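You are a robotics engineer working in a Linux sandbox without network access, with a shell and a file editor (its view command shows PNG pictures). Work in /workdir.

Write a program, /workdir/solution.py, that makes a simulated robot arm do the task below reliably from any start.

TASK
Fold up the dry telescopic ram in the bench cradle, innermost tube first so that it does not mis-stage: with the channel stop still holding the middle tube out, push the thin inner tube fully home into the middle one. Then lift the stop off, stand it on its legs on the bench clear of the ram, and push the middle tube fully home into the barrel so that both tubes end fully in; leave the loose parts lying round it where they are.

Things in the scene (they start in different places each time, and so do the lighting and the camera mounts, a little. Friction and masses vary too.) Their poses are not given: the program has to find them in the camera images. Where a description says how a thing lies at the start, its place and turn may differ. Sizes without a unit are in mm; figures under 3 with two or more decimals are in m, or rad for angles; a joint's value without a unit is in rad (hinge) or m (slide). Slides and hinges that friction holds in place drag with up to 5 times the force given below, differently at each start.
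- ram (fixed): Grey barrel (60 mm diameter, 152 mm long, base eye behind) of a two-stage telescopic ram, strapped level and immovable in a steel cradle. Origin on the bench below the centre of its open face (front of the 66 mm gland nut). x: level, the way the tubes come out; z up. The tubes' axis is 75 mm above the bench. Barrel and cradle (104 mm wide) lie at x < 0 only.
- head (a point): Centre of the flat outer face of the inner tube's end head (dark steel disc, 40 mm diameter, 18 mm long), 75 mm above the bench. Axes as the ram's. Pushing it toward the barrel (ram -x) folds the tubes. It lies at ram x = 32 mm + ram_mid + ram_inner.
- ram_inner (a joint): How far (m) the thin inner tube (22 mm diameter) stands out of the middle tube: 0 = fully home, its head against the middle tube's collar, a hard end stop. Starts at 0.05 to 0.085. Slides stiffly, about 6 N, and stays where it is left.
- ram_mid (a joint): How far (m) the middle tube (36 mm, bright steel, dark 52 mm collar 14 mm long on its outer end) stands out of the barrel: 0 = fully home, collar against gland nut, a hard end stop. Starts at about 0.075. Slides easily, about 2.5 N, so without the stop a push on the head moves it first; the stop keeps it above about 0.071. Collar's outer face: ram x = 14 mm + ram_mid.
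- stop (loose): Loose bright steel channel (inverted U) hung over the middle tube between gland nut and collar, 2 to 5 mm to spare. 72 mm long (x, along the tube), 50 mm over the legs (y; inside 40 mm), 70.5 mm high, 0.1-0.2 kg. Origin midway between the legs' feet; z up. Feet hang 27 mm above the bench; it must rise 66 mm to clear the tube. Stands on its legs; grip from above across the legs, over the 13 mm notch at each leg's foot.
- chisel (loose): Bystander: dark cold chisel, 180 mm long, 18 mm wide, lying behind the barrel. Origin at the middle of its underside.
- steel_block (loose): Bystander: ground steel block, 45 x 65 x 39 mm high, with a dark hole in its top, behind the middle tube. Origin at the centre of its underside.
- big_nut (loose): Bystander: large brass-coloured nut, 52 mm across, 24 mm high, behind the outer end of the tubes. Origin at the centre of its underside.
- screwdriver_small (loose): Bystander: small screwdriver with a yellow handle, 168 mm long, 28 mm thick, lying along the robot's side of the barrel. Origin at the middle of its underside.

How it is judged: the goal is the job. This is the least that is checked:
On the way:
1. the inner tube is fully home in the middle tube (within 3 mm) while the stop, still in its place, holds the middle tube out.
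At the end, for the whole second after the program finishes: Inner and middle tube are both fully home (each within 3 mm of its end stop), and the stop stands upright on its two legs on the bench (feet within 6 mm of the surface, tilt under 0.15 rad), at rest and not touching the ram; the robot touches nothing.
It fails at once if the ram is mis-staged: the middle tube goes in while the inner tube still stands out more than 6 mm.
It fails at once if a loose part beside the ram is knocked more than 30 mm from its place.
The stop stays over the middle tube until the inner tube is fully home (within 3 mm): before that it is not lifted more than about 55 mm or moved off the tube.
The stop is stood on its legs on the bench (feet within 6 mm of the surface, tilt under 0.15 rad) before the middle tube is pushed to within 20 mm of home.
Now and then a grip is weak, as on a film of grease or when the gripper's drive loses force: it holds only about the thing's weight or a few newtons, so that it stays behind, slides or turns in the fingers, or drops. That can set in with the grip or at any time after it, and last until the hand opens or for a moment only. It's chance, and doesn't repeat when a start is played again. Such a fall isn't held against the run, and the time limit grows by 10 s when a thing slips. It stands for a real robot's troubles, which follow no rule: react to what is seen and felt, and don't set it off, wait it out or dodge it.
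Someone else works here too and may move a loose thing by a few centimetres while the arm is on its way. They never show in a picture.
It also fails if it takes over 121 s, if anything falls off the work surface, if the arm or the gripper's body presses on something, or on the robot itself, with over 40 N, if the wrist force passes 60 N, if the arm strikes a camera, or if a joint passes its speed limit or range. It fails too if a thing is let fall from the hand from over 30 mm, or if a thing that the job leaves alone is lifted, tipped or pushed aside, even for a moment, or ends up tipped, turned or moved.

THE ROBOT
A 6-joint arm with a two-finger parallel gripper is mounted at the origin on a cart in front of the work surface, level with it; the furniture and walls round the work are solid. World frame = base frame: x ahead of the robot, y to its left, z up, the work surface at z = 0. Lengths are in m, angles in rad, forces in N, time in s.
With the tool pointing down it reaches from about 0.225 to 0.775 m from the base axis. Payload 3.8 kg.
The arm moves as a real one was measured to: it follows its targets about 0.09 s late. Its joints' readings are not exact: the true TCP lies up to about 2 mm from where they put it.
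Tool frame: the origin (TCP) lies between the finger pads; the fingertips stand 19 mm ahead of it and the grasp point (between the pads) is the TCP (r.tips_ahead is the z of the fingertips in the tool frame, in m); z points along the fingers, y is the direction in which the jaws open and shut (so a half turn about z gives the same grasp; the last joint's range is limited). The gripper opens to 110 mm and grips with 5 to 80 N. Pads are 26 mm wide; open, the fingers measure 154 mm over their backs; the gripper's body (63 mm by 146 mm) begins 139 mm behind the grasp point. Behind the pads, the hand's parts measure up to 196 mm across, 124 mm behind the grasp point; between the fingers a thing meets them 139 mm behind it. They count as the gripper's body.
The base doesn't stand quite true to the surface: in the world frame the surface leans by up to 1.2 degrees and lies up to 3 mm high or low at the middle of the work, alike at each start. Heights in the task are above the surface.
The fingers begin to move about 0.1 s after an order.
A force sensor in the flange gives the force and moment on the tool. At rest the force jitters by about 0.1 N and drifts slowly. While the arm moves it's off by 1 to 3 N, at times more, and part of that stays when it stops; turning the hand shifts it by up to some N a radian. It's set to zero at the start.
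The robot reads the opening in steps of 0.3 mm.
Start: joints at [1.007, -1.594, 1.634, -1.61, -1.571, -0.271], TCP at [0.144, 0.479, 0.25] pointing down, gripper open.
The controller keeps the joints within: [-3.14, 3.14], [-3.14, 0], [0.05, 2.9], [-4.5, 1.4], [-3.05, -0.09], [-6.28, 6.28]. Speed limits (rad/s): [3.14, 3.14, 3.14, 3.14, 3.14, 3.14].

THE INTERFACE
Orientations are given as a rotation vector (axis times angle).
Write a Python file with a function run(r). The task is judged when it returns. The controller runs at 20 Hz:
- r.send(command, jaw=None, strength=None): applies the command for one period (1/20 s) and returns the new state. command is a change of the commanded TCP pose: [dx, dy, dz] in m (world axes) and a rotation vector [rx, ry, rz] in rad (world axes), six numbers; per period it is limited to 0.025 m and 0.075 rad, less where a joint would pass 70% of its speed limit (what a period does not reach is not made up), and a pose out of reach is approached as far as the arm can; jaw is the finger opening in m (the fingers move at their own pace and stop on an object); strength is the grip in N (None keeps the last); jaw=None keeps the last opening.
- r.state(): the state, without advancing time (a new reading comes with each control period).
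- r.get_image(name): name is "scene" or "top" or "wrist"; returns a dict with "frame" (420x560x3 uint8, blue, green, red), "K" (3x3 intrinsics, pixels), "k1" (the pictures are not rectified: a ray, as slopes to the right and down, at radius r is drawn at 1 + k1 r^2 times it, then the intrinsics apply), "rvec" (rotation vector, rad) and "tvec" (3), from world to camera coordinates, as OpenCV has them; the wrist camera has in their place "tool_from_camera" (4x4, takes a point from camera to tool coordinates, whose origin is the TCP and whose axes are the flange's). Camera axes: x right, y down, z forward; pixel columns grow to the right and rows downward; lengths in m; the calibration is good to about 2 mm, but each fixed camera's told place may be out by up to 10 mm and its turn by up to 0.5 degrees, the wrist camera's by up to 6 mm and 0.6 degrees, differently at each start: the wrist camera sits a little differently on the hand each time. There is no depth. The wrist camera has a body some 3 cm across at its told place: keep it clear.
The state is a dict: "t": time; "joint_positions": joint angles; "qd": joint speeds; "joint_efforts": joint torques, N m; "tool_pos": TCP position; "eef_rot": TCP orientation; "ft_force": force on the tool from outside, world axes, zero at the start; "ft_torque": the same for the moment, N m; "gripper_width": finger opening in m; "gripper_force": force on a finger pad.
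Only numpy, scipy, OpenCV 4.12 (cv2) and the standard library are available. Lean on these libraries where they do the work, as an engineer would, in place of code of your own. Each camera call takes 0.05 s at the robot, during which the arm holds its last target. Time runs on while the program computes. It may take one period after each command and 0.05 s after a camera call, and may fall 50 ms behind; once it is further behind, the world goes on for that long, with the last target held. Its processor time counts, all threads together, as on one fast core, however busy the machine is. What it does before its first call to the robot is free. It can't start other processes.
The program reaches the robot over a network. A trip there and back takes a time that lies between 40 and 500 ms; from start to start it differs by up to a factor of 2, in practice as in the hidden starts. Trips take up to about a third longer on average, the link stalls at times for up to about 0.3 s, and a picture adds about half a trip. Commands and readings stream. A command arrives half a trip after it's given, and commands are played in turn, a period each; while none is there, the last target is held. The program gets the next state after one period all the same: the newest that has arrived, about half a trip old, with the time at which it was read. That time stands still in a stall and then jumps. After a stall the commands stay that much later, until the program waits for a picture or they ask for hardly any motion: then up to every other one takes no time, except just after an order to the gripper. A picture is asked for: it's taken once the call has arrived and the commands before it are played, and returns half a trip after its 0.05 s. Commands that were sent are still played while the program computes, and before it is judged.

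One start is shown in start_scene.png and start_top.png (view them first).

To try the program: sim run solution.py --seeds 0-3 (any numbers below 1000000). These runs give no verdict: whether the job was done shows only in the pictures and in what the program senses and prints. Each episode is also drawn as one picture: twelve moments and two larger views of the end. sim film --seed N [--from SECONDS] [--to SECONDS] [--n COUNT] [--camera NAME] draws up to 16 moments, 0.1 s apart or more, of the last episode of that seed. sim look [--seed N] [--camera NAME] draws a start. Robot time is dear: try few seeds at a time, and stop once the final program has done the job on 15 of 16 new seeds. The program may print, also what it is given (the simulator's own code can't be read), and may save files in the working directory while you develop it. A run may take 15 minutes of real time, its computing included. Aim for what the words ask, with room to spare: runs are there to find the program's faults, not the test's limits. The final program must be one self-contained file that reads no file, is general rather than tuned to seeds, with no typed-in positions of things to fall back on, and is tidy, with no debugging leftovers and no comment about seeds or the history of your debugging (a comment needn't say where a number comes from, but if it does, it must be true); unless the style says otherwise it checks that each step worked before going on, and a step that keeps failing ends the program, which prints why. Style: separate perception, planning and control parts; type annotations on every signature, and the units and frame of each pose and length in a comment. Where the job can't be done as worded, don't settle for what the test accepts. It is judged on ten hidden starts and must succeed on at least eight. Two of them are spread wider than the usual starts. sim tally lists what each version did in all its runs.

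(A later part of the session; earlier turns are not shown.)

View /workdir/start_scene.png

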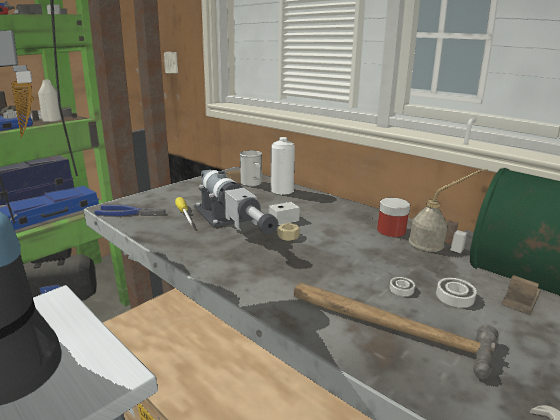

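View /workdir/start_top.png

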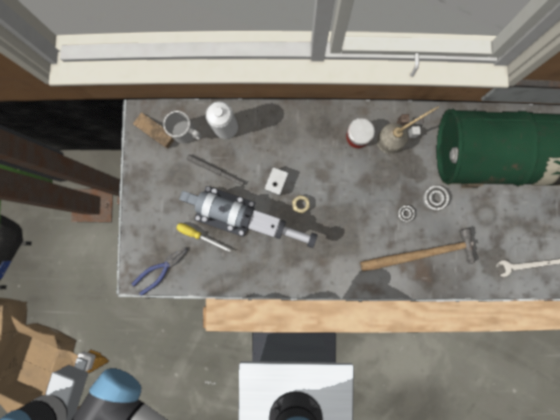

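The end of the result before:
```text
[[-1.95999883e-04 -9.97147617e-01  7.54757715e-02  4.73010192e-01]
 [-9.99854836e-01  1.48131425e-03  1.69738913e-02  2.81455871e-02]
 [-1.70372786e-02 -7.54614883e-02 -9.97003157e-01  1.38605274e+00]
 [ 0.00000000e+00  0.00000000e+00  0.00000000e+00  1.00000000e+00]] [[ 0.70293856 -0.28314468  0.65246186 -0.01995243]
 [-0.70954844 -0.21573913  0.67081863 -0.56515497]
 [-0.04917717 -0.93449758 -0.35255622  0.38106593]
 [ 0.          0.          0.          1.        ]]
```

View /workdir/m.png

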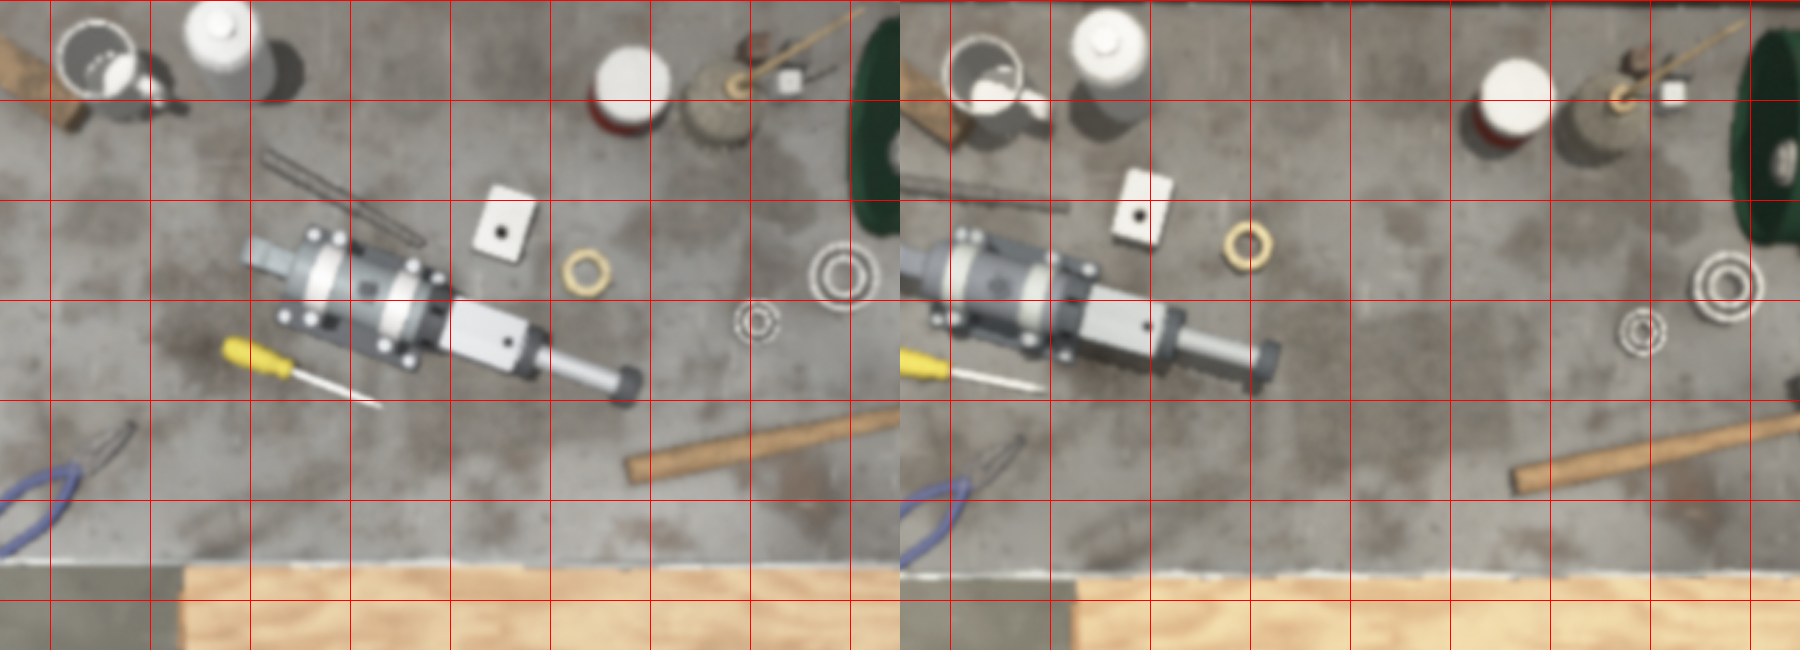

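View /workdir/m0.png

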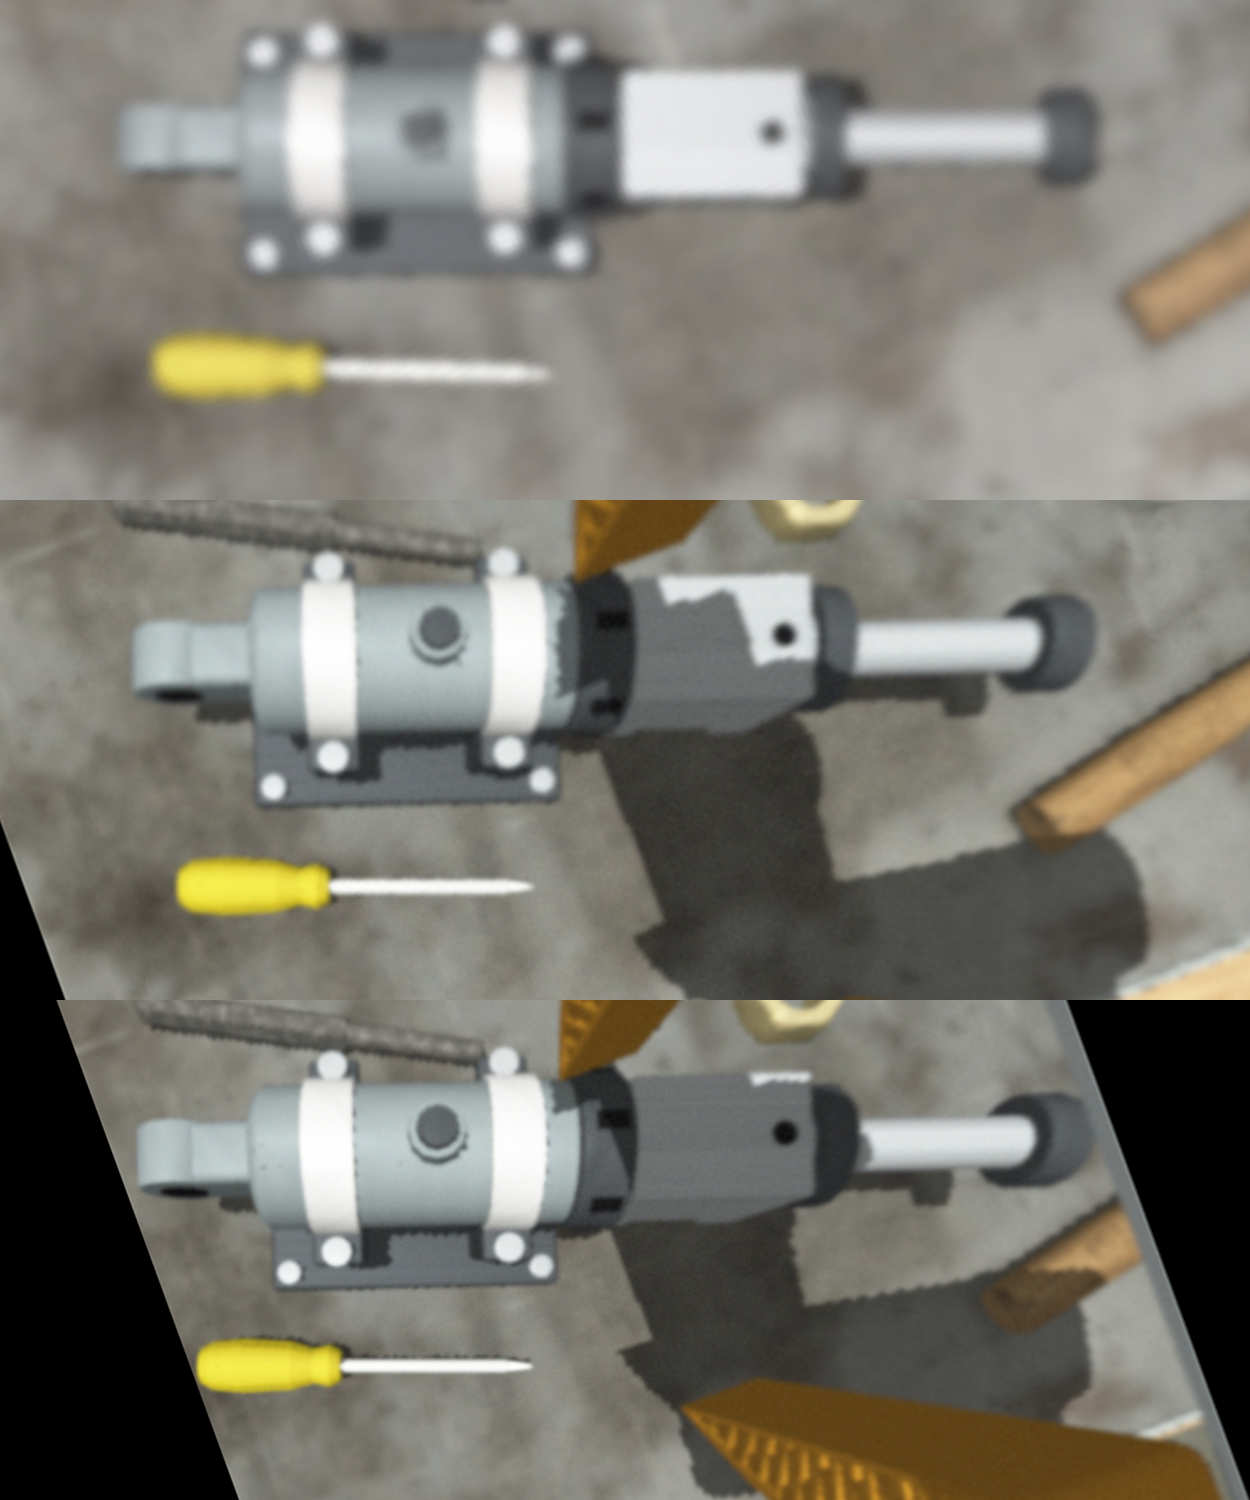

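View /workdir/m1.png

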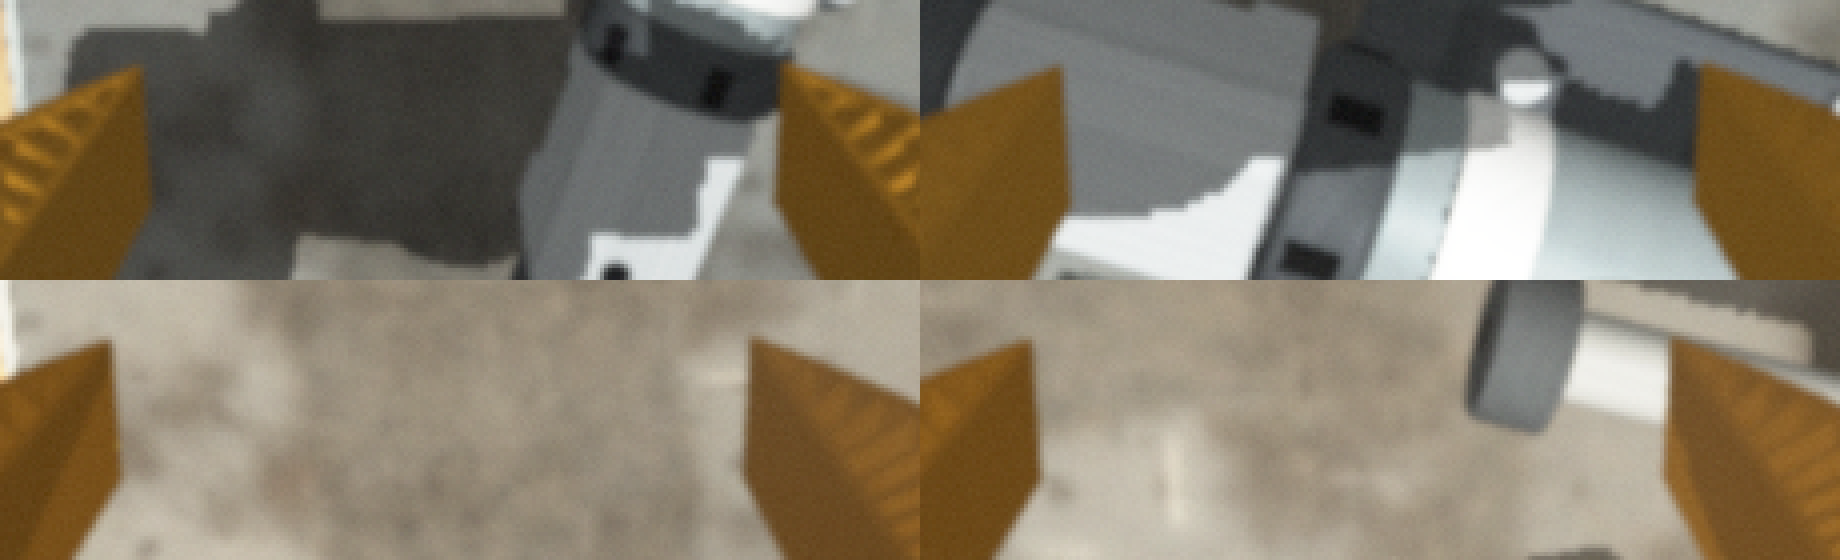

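```bash
cd /workdir; cat > p_head.py <<'E'
"""Fold a two-stage telescopic ram: inner tube home, stop off, middle tube home.

Units: m, rad, N, s throughout; image coordinates in pixels.
Frames:
  world  robot base: x ahead, y left, z up, the bench at about z = 0
  tool   origin at the TCP, z along the fingers, y along the jaws' travel
  ram    origin on the bench below the gland nut's face, x along the tubes, z up
  stop   origin midway between the feet, x along the channel, z toward the web
A pose is a 4x4 matrix; unless a comment says otherwise it takes points from the
thing's own frame to the world frame.
"""
from __future__ import annotations

from dataclasses import dataclass, replace
from typing import Any, Callable, Optional, Sequence

import cv2
import numpy as np
from scipy import ndimage
from scipy.optimize import least_squares
from scipy.spatial.transform import Rotation

Array = np.ndarray

# Ram (m, ram frame).
AXIS_Z = 0.075
BARREL_R, BARREL_LEN = 0.030, 0.152
GLAND_R, GLAND_LEN = 0.033, 0.021
STRAP_R, STRAP_LEN, STRAP_XS = 0.032, 0.022, (-0.046, -0.120)
COLLAR_R, COLLAR_LEN = 0.026, 0.014
MID_R, INNER_R = 0.018, 0.011
HEAD_R, HEAD_LEN = 0.020, 0.018
FOLDED_X = COLLAR_LEN + HEAD_LEN    # head's face with both tubes home
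MID_START = 0.075                   # middle tube's stand-out under the stop

# Stop (m, stop frame).
STOP_LEN, STOP_WIDTH, STOP_HEIGHT, STOP_WALL = 0.072, 0.050, 0.0705, 0.005
STOP_HANG_Z = 0.027                 # feet above the bench while it hangs on the tube
STOP_RISE = 0.066                   # lift that clears the tube

# Hand (m, tool frame).
PAD_HALF = 0.013
TIP_Z = 0.019
JAW_OPEN = 0.110


class TaskError(Exception):
    """A step of the job could not be completed."""


def make_pose(xyz: Sequence[float], yaw: float = 0.0) -> Array:
    """Pose at xyz (m), turned by yaw (rad) about z, both in the parent frame."""
    pose = np.eye(4)
    pose[:3, :3] = Rotation.from_euler("z", yaw).as_matrix()
    pose[:3, 3] = xyz
    return pose


def rotvec_pose(xyz: Sequence[float], rotvec: Sequence[float]) -> Array:
    """Pose at xyz (m), turned by a rotation vector (rad), both in the parent frame."""
    pose = make_pose(xyz)
    pose[:3, :3] = Rotation.from_rotvec(rotvec).as_matrix()
    return pose


def transform(pose: Array, points: Array) -> Array:
    """Points (..., 3; m) taken from a pose's own frame to its parent frame."""
    return np.asarray(points) @ pose[:3, :3].T + pose[:3, 3]


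def yaw_of(pose: Array) -> float:
    """Heading (rad) of a pose's x axis in its parent frame."""
    return float(np.arctan2(pose[1, 0], pose[0, 0]))


E
cat > p_perc.py <<'E'
# ============================================================================
# Perception
# ============================================================================

@dataclass
class View:
    """An undistorted picture with its camera."""
    bgr: Array
    intrinsics: Array   # 3x3, pixels
    camera: Array       # camera pose, world frame
    tone: Array         # log brightness, so that contrast is the same in shadow
    hidden: Array       # True where the hand covers the picture

    def project(self, points: Array) -> Array:
        """Pixels (..., 2) of points (..., 3; m, world frame)."""
        rays = transform(np.linalg.inv(self.camera), points) @ self.intrinsics.T
        return rays[..., :2] / rays[..., 2:]

    def plan(self, image: Array, frame: Pose, corner: Sequence[float],
             size: tuple[int, int], cell: float) -> Array:
        """The image laid on the z = 0 plane of the pose `frame`.

        Columns run along its x and rows along its y, from `corner` (m, in that
        frame), `cell` (m) apart; size is (columns, rows).
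        """
        grid = np.array([[cell, 0, corner[0]], [0, cell, corner[1]], [0, 0, 0], [0, 0, 1]])
        homography = self.intrinsics @ (np.linalg.inv(self.camera) @ frame @ grid)[:3]
        return cv2.warpPerspective(image, homography, size, borderMode=cv2.BORDER_REPLICATE,
                                   flags=cv2.INTER_LINEAR | cv2.WARP_INVERSE_MAP)


def orangeness(bgr: Array) -> Array:
    """0 on grey things, 1 on the orange fingers, whatever the light."""
    blue, _, red = cv2.split(bgr.astype(np.float32))
    return np.clip((red - blue) / (red + blue + 10.0) / 0.55, 0.0, 1.0)


def make_view(shot: dict[str, Any], wrist_camera: Optional[Array] = None) -> View:
    """View of a fixed camera's shot, or of a wrist shot given that camera's world pose."""
    bgr = cv2.undistort(shot["frame"], shot["K"], np.array([shot["k1"], 0.0, 0.0, 0.0]))
    grey = cv2.cvtColor(bgr, cv2.COLOR_BGR2GRAY).astype(np.float32)
    tone = cv2.GaussianBlur(np.log(grey + 25.0), (0, 0), 0.7)
    if wrist_camera is None:
        camera = np.linalg.inv(rotvec_pose(shot["tvec"], shot["rvec"]))
        return View(bgr, shot["K"], camera, tone, np.zeros(grey.shape, bool))
    hidden = orangeness(bgr) > 0.7
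    hidden[:int(0.5 * len(hidden))] = False
    below_fingers = np.maximum.accumulate(hidden, axis=0)
    below_fingers[int(0.94 * len(hidden)):] = True
    hidden = cv2.dilate(below_fingers.astype(np.uint8), np.ones((7, 7), np.uint8)) > 0
    return View(bgr, shot["K"], wrist_camera, tone, hidden)


# An edge model is an (N, 7) array: per sample a point (m), a unit tangent and a sign:
# +1 if, seen from the camera, the brighter side is left of the tangent, -1 if right, 0 if unknown.

def line_edge(start: Sequence[float], end: Sequence[float], sign: int, count: int) -> Array:
    """Samples of a straight edge between two points (m, any one frame)."""
    span = np.subtract(end, start)
    points = start + np.outer((np.arange(count) + 0.5) / count, span)
    return np.c_[points, np.tile([*span / np.linalg.norm(span), sign], (count, 1))]


def rim_edge(x: float, radius: float, eye: Array, sign: int, count: int) -> Array:
    """The side of a rim round the tubes' axis that faces the eye (m, ram frame).

    sign is +1 if it is brighter toward +x.
    """
    angle = np.arctan2(eye[1], eye[2] - AXIS_Z) + np.linspace(-1.0, 1.0, count)
    sin, cos, one = np.sin(angle), np.cos(angle), np.ones(count)
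    return np.c_[x * one, radius * sin, AXIS_Z + radius * cos, 0 * one, -cos, sin, sign * one]


def flank_edges(x0: float, x1: float, radius: float, eye: Array, sign: int, count: int) -> Array:
    """Both outlines of a cylinder on the tubes' axis (m, ram frame); sign +1 if it is bright."""
    towards = np.arctan2(eye[1], eye[2] - AXIS_Z)
    graze = np.arccos(radius / np.hypot(eye[1], eye[2] - AXIS_Z))
    edges = []
    for side in (-1, 1):
        y, z = radius * np.sin(towards + side * graze), radius * np.cos(towards + side * graze)
        edges.append(line_edge((x0, y, AXIS_Z + z), (x1, y, AXIS_Z + z), -side * sign, count))
    return np.vstack(edges)


def place_edges(pose: Array, edges: Array) -> Array:
    """An edge model taken from a pose's own frame to its parent frame."""
    return np.c_[transform(pose, edges[:, :3]), edges[:, 3:6] @ pose[:3, :3].T, edges[:, 6]]


def edge_contrast(view: View, edges: Array, offsets: Array) -> tuple[Array, Array, Array]:
    """Contrast across each sample of a world-frame edge model, at offsets (pixels) to its left.

    Returns the contrast (N, offsets; NaN where out of sight), the pixels and their left normals.
    """
    pixels = view.project(edges[:, :3])
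    along = view.project(edges[:, :3] + 1e-4 * edges[:, 3:6]) - pixels
    normals = along[:, ::-1] * [1, -1] / (np.linalg.norm(along, axis=1, keepdims=True) + 1e-9)
    spots = (pixels[:, None] + normals[:, None] * offsets[:, None]).astype(np.float32)
    step = normals[:, None].astype(np.float32)
    tone = np.where(view.hidden, np.float32(np.nan), view.tone)
    left, right = (cv2.remap(tone, spots + side * step, None, cv2.INTER_LINEAR,
                             borderValue=float("nan")) for side in (1, -1))
    signs = edges[:, 6:]
    return np.where(signs == 0, np.abs(left - right), signs * (left - right)), pixels, normals


def edge_support(view: View, edges: Array, slack: float = 1.0) -> float:
    """0..1: how well the picture bears out the visible part of a world-frame edge model."""
    contrast = edge_contrast(view, edges, np.linspace(-slack, slack, 3))[0].max(axis=1)
    seen = contrast[np.isfinite(contrast)]
    return float(np.clip(seen / 0.12, 0.0, 1.0).sum() / max(len(seen), 0.4 * len(edges)))


def fit_edges(view: View, model: Callable[[Array], Array], guess: Array, spread: Array,
              reaches: Sequence[float] = (5, 3, 2, 2)) -> Array:
    """Parameters that lay model(parameters), world frame, on the picture's edges.

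    spread is the doubt in each parameter of the guess; reaches (pixels) are the search
    distances of the successive rounds.
    """
    params = np.array(guess, float)
    for reach in reaches:
        offsets = np.arange(-reach, reach + 0.01, 0.25)
        contrast, pixels, normals = edge_contrast(view, model(params), offsets)
        usable = np.isfinite(contrast).all(axis=1)
        contrast = np.nan_to_num(contrast)
        best = contrast.argmax(axis=1)
        weights = np.clip(contrast.max(axis=1) / 0.15, 0.0, 1.0)
        weights *= usable & (best > 0) & (best < len(offsets) - 1)
        targets = pixels + normals * offsets[best, None]

        def residuals(trial: Array) -> Array:
            misses = ((view.project(model(trial)[:, :3]) - targets) * normals).sum(axis=1)
            return np.r_[weights * misses, 0.5 * (trial - guess) / spread]

        params = least_squares(residuals, params, x_scale=spread, loss="cauchy",
                               f_scale=0.25 * reach, max_nfev=6).x
    return params


def calibrate_wrist(shot: dict[str, Any], opening: float) -> Array:
    """Wrist camera's pose in the tool frame, corrected by where it sees the open fingers."""
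    told = shot["tool_from_camera"]
    view = make_view(shot, told)
    view = replace(view, tone=cv2.GaussianBlur(orangeness(view.bgr), (0, 0), 0.7),
                   hidden=np.zeros_like(view.hidden))
    outline = np.vstack([
        line_edge(start, end, side, 14) for side in (-1, 1) for y in [side * opening / 2]
        for start, end in (((-PAD_HALF, y, TIP_Z), (PAD_HALF, y, TIP_Z)),
                           ((PAD_HALF, y, TIP_Z), (PAD_HALF, y, TIP_Z - 0.04)))])
    outline[:, 6] *= 1
    shift = fit_edges(view, lambda p: place_edges(make_pose(p), outline), np.zeros(3),
                      np.full(3, 0.01), (16, 8, 3, 2))
    if edge_support(view, place_edges(make_pose(shift), outline)) < 0.7:
        raise TaskError("the wrist camera does not show the fingers where they should be")
    return make_pose(-shift) @ told


def barrel_edges(eye: Array) -> Array:
    """Edges of barrel, straps and gland nut as seen from the eye (m, ram frame)."""
    front, rear = STRAP_XS
    edges = [rim_edge(x + side * STRAP_LEN / 2, STRAP_R, eye, -side, 12)
             for x in STRAP_XS for side in (-1, 1)]
    edges.append(rim_edge(-GLAND_LEN, GLAND_R, eye, -1, 12))
    edges.append(flank_edges(rear + 0.015, front - 0.015, BARREL_R, eye, 1, 14))
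    edges.append(flank_edges(-GLAND_LEN, 0.0, GLAND_R, eye, -1, 5))
    return np.vstack(edges)


def collar_edges(mid: float, eye: Array) -> Array:
    """Edges of the collar with the middle tube out by mid (m), ram frame."""
    return flank_edges(mid, mid + COLLAR_LEN, COLLAR_R, eye, 0, 5)


def head_edges(head_x: float, eye: Array) -> Array:
    """Edges of the head with its face at head_x (m, ram frame)."""
    return np.vstack([flank_edges(head_x - HEAD_LEN, head_x, HEAD_R, eye, 0, 6),
                      rim_edge(head_x, HEAD_R, eye, 0, 14)])


def web_edges() -> Array:
    """Outline of the stop's top (m, stop frame)."""
    x, y = STOP_LEN / 2, STOP_WIDTH / 2
    corners = [(-x, -y, STOP_HEIGHT), (x, -y, STOP_HEIGHT), (x, y, STOP_HEIGHT), (-x, y, STOP_HEIGHT)]
    return np.vstack([line_edge(corners[i - 1], corners[i], 1, 16) for i in range(4)])


def find_ram_roughly(top: View) -> Array:
    """Ram pose to a centimetre or two, by matching its light and dark parts from above."""
    cell, half = 0.004, 150                       # m per plan cell; cells from the plan's middle
    x0, y0 = -0.160, -0.044                       # template's corner (m, ram frame)
    x, y = np.meshgrid(np.arange(x0, 0.140, 0.001), np.arange(y0, -y0, 0.001))
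    paint = np.full(x.shape, 0.5, np.float32)
    parts = [(-BARREL_LEN, 0.0, 0.052, 0.35), (-BARREL_LEN, 0.0, BARREL_R, 0.55),
             (-GLAND_LEN, 0.0, GLAND_R, 0.25), (0.002, MID_START, STOP_WIDTH / 2, 0.85),
             (MID_START, 0.140, INNER_R, 0.8), (MID_START, MID_START + COLLAR_LEN, COLLAR_R, 0.25)]
    parts += [(s - STRAP_LEN / 2, s + STRAP_LEN / 2, STRAP_R, 0.85) for s in STRAP_XS]
    for start, end, half_width, shade in parts:
        paint[(x >= start) & (x < end) & (np.abs(y) < half_width)] = shade
    template = cv2.resize(paint, None, fx=0.25, fy=0.25, interpolation=cv2.INTER_AREA)
    template = cv2.GaussianBlur(template, (0, 0), 0.8)
    grey = cv2.cvtColor(top.bgr, cv2.COLOR_BGR2GRAY).astype(np.float32)
    best_score, best_pose = -1.0, np.eye(4)
    for yaw in np.radians(np.arange(0, 360, 3)):
        frame = make_pose((*top.camera[:2, 3], STOP_HANG_Z + STOP_HEIGHT), yaw)
        plan = top.plan(grey, frame, (-half * cell, -half * cell), (2 * half, 2 * half), cell)
        _, score, _, spot = cv2.minMaxLoc(cv2.matchTemplate(plan, template, cv2.TM_CCOEFF_NORMED))
        if score > best_score:
            origin = (np.array(spot) - half - 0.4) * cell - (x0, y0)
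            best_score, best_pose = score, frame @ make_pose((*origin, -frame[2, 3]))
    print(best_score)
    if best_score < 0.5:
        raise TaskError("no ram in the top camera's picture")
    return best_pose


def locate_ram(view: View, rough: Array) -> Array:
    """Ram pose from a wrist view of it, the stop still in place, given a rough pose."""
    eye = transform(np.linalg.inv(rough), view.camera[:3, 3])
    tube_x = MID_START + COLLAR_LEN
    fixed = np.vstack([barrel_edges(eye), collar_edges(MID_START, eye),
                       flank_edges(tube_x + 0.008, tube_x + 0.045, INNER_R, eye, 1, 16)])
    web = place_edges(make_pose((MID_START / 2, 0.0, STOP_HANG_Z)), web_edges())

    def pose(p: Array) -> Array:
        return rough @ make_pose(p[:3], p[3])

    def model(p: Array) -> Array:
        return place_edges(pose(p), np.vstack([fixed, place_edges(make_pose((*p[4:], 0.0)), web)]))

    steps = np.arange(-0.027, 0.028, 0.003)
    shifts = np.array([(dx, dy, 0.0) for dx in steps for dy in steps])
    trials = []
    for yaw in np.radians([-3.0, -1.5, 0.0, 1.5, 3.0]):
        base = model(np.array([0, 0, 0, yaw, 0, 0]))[::2]
        scores = shifted_support(view, base, shifts @ rough[:3, :3].T, 2.0)
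        trials.append((scores.max(), [*shifts[scores.argmax()], yaw, 0.0, 0.0]))
    guess = np.array(max(trials)[1])
    params = fit_edges(view, model, guess, np.array([0.01, 0.01, 0.003, 0.05, 0.001, 0.001]))
    print(guess,params,edge_support(view, model(params)))
    if edge_support(view, model(params)) < 0.55:
        raise TaskError("the wrist camera does not show the ram")
    return pose(params)


def shifted_support(view: View, edges: Array, shifts: Array, slack: float) -> Array:
    """Like edge_support, for each of many shifts (M, 3; m, world frame) of one edge model."""
    scores = []
    for batch in np.array_split(shifts, len(shifts) * len(edges) // 30000 + 1):
        moved = np.tile(edges, (len(batch), 1, 1))
        moved[..., :3] += batch[:, None]
        contrast = edge_contrast(view, moved.reshape(-1, 7), np.linspace(-slack, slack, 3))[0]
        merit = np.clip(contrast.max(axis=1) / 0.12, 0.0, 1.0).reshape(len(batch), -1)
        seen = np.maximum(np.isfinite(merit).sum(axis=1), 0.4 * len(edges))
        scores.append(np.nansum(merit, axis=1) / seen)
    return np.concatenate(scores)


def locate_head(view: View, ram: Array, low: float, high: float) -> float:
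    """Ram x (m) of the head's face, sought between low and high."""
    eye = transform(np.linalg.inv(ram), view.camera[:3, 3])
    edges = np.vstack([head_edges(0.0, eye), rim_edge(-HEAD_LEN, INNER_R, eye, -1, 10)])
    xs = np.arange(low, high, 0.0005)
    scores = shifted_support(view, place_edges(ram, edges), np.outer(xs, ram[:3, 0]), 0.5)
    scores = ndimage.gaussian_filter1d(scores, 1.5)
    print('head',xs[scores.argmax()],scores.max())
    return float(xs[scores.argmax()])


E
sed -i 's/frame: Pose/frame: Array/' p_perc.py
cat > t1.py <<'E'
exec(open('p_head.py').read()+open('p_perc.py').read())
import pickle,glob,time
np.set_printoptions(precision=4,suppress=True)
def draw(v,E,sc=2):
    im=cv2.resize(v.bgr,None,fx=sc,fy=sc,interpolation=cv2.INTER_CUBIC)
    for p in v.project(E[:,:3]): cv2.circle(im,tuple(np.round((p+.5)*sc-.5).astype(int).tolist()),1,(0,0,255),-1)
    return im
if __name__=='__main__':
  I=[]
  for f in sorted(glob.glob('d/p1*')):
    o=pickle.load(open(f,'rb'))
    t=time.process_time();rough=find_ram_roughly(make_view(o[0]));print(rough[:3,3],yaw_of(rough),time.process_time()-t)
    for k in (2,3,6):
        im=o[k];s=im['state']
        m=calibrate_wrist(im,s['gripper_width']);print('cal',m[:3,3]-im['tool_from_camera'][:3,3])
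        v=make_view(im,rotvec_pose(s['tool_pos'],s['eef_rot'])@m)
        t=time.process_time()
        try: ram=locate_ram(v,rough)
        except TaskError as e: print(e);continue
        print('RAM',ram[:3,3],yaw_of(ram),time.process_time()-t)
        h=locate_head(v,ram,.15,.2)
        eye=transform(np.linalg.inv(ram),v.camera[:3,3])
        I.append(draw(v,place_edges(ram,np.vstack([barrel_edges(eye),head_edges(h,eye),collar_edges(.075,eye),place_edges(make_pose((.0375,0,.027)),web_edges())])))[:,260:860])
  while len(I)<6:I.append(I[0]*0)
  cv2.imwrite('m.png',np.vstack([np.hstack(I[:3]),np.hstack(I[3:])]))
E
python3 t1.py
```

```text
0.8492786288261414
[0.5735 0.0041 0.    ] -1.9373154697137065 0.20327439700000016
Traceback (most recent call last):
  File "/workdir/t1.py", line 15, in <module>
    m=calibrate_wrist(im,s['gripper_width']);print('cal',m[:3,3]-im['tool_from_camera'][:3,3])
  File "<string>", line 230, in calibrate_wrist
TaskError: the wrist camera does not show the fingers where they should be
```

```bash
cd /workdir; sed -i 's/line_edge(start, end, side, 14)/line_edge(start, end, -side, 14)/; /outline\[:, 6\] \*= 1/d' p_perc.py; python3 t1.py
```

View /workdir/m.png

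```text
0.8492786288261414
[0.5735 0.0041 0.    ] -1.9373154697137065 0.20125171000000008
cal [-0.0034  0.0019  0.0036]
[-0.     -0.009   0.      0.0262  0.      0.    ] [ 0.0003 -0.0058 -0.0064  0.0408  0.001   0.0001] 0.9199681750005475
RAM [ 0.5679  0.006  -0.0064] -1.8965651349218648 0.07246678300000009
head 0.19050000000000003 0.9999964941185703
cal [-0.0035  0.002   0.0037]
[-0.     -0.006   0.      0.0524  0.      0.    ] [ 0.     -0.0055 -0.0063  0.0406  0.0018  0.0003] 0.8547358657374526
RAM [ 0.5684  0.0061 -0.0063] -1.896713512615158 0.07427615600000004
head 0.18850000000000003 0.6547106716984289
cal [-0.0028  0.0017  0.0038]
[-0.     -0.006   0.      0.0262  0.      0.    ] [-0.0009 -0.0045 -0.0007  0.0373 -0.0003 -0.0003] 0.8641444353756044
RAM [ 0.5696  0.0066 -0.0007] -1.9000171634977616 0.07448558599999999
head 0.18850000000000003 0.9911556177944544
0.7987511157989502
[0.5865 0.2472 0.    ] -1.884955592153876 0.18350734199999996
cal [-0.0023 -0.0037  0.0034]
[0.009  0.003  0.     0.0262 0.     0.    ] [ 0.0084  0.0018 -0.      0.0555  0.0007  0.0009] 0.9256872427268107
RAM [ 0.5856  0.2386 -0.    ] -1.8294228068116571 0.07540641700000017
head 0.18550000000000003 0.8985554191539905
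cal [-0.0025 -0.0037  0.0036]
[0.009  0.006  0.     0.0262 0.     0.    ] [ 0.0085  0.0022 -0.0022  0.0694 -0.     -0.0001] 0.7500519958976047
RAM [ 0.586   0.2384 -0.0022] -1.815599572311744 0.08035537200000009
head 0.18600000000000003 0.9757186224399951
cal [-0.0024 -0.0037  0.0038]
[0.006  0.003  0.     0.0524 0.     0.    ] [ 0.0106  0.0027  0.0048  0.0611  0.0012 -0.0002] 0.8731247319115533
RAM [0.5858 0.2363 0.0048] -1.8238131240377378 0.07838806100000029
head 0.18350000000000002 0.9193505603468183
```

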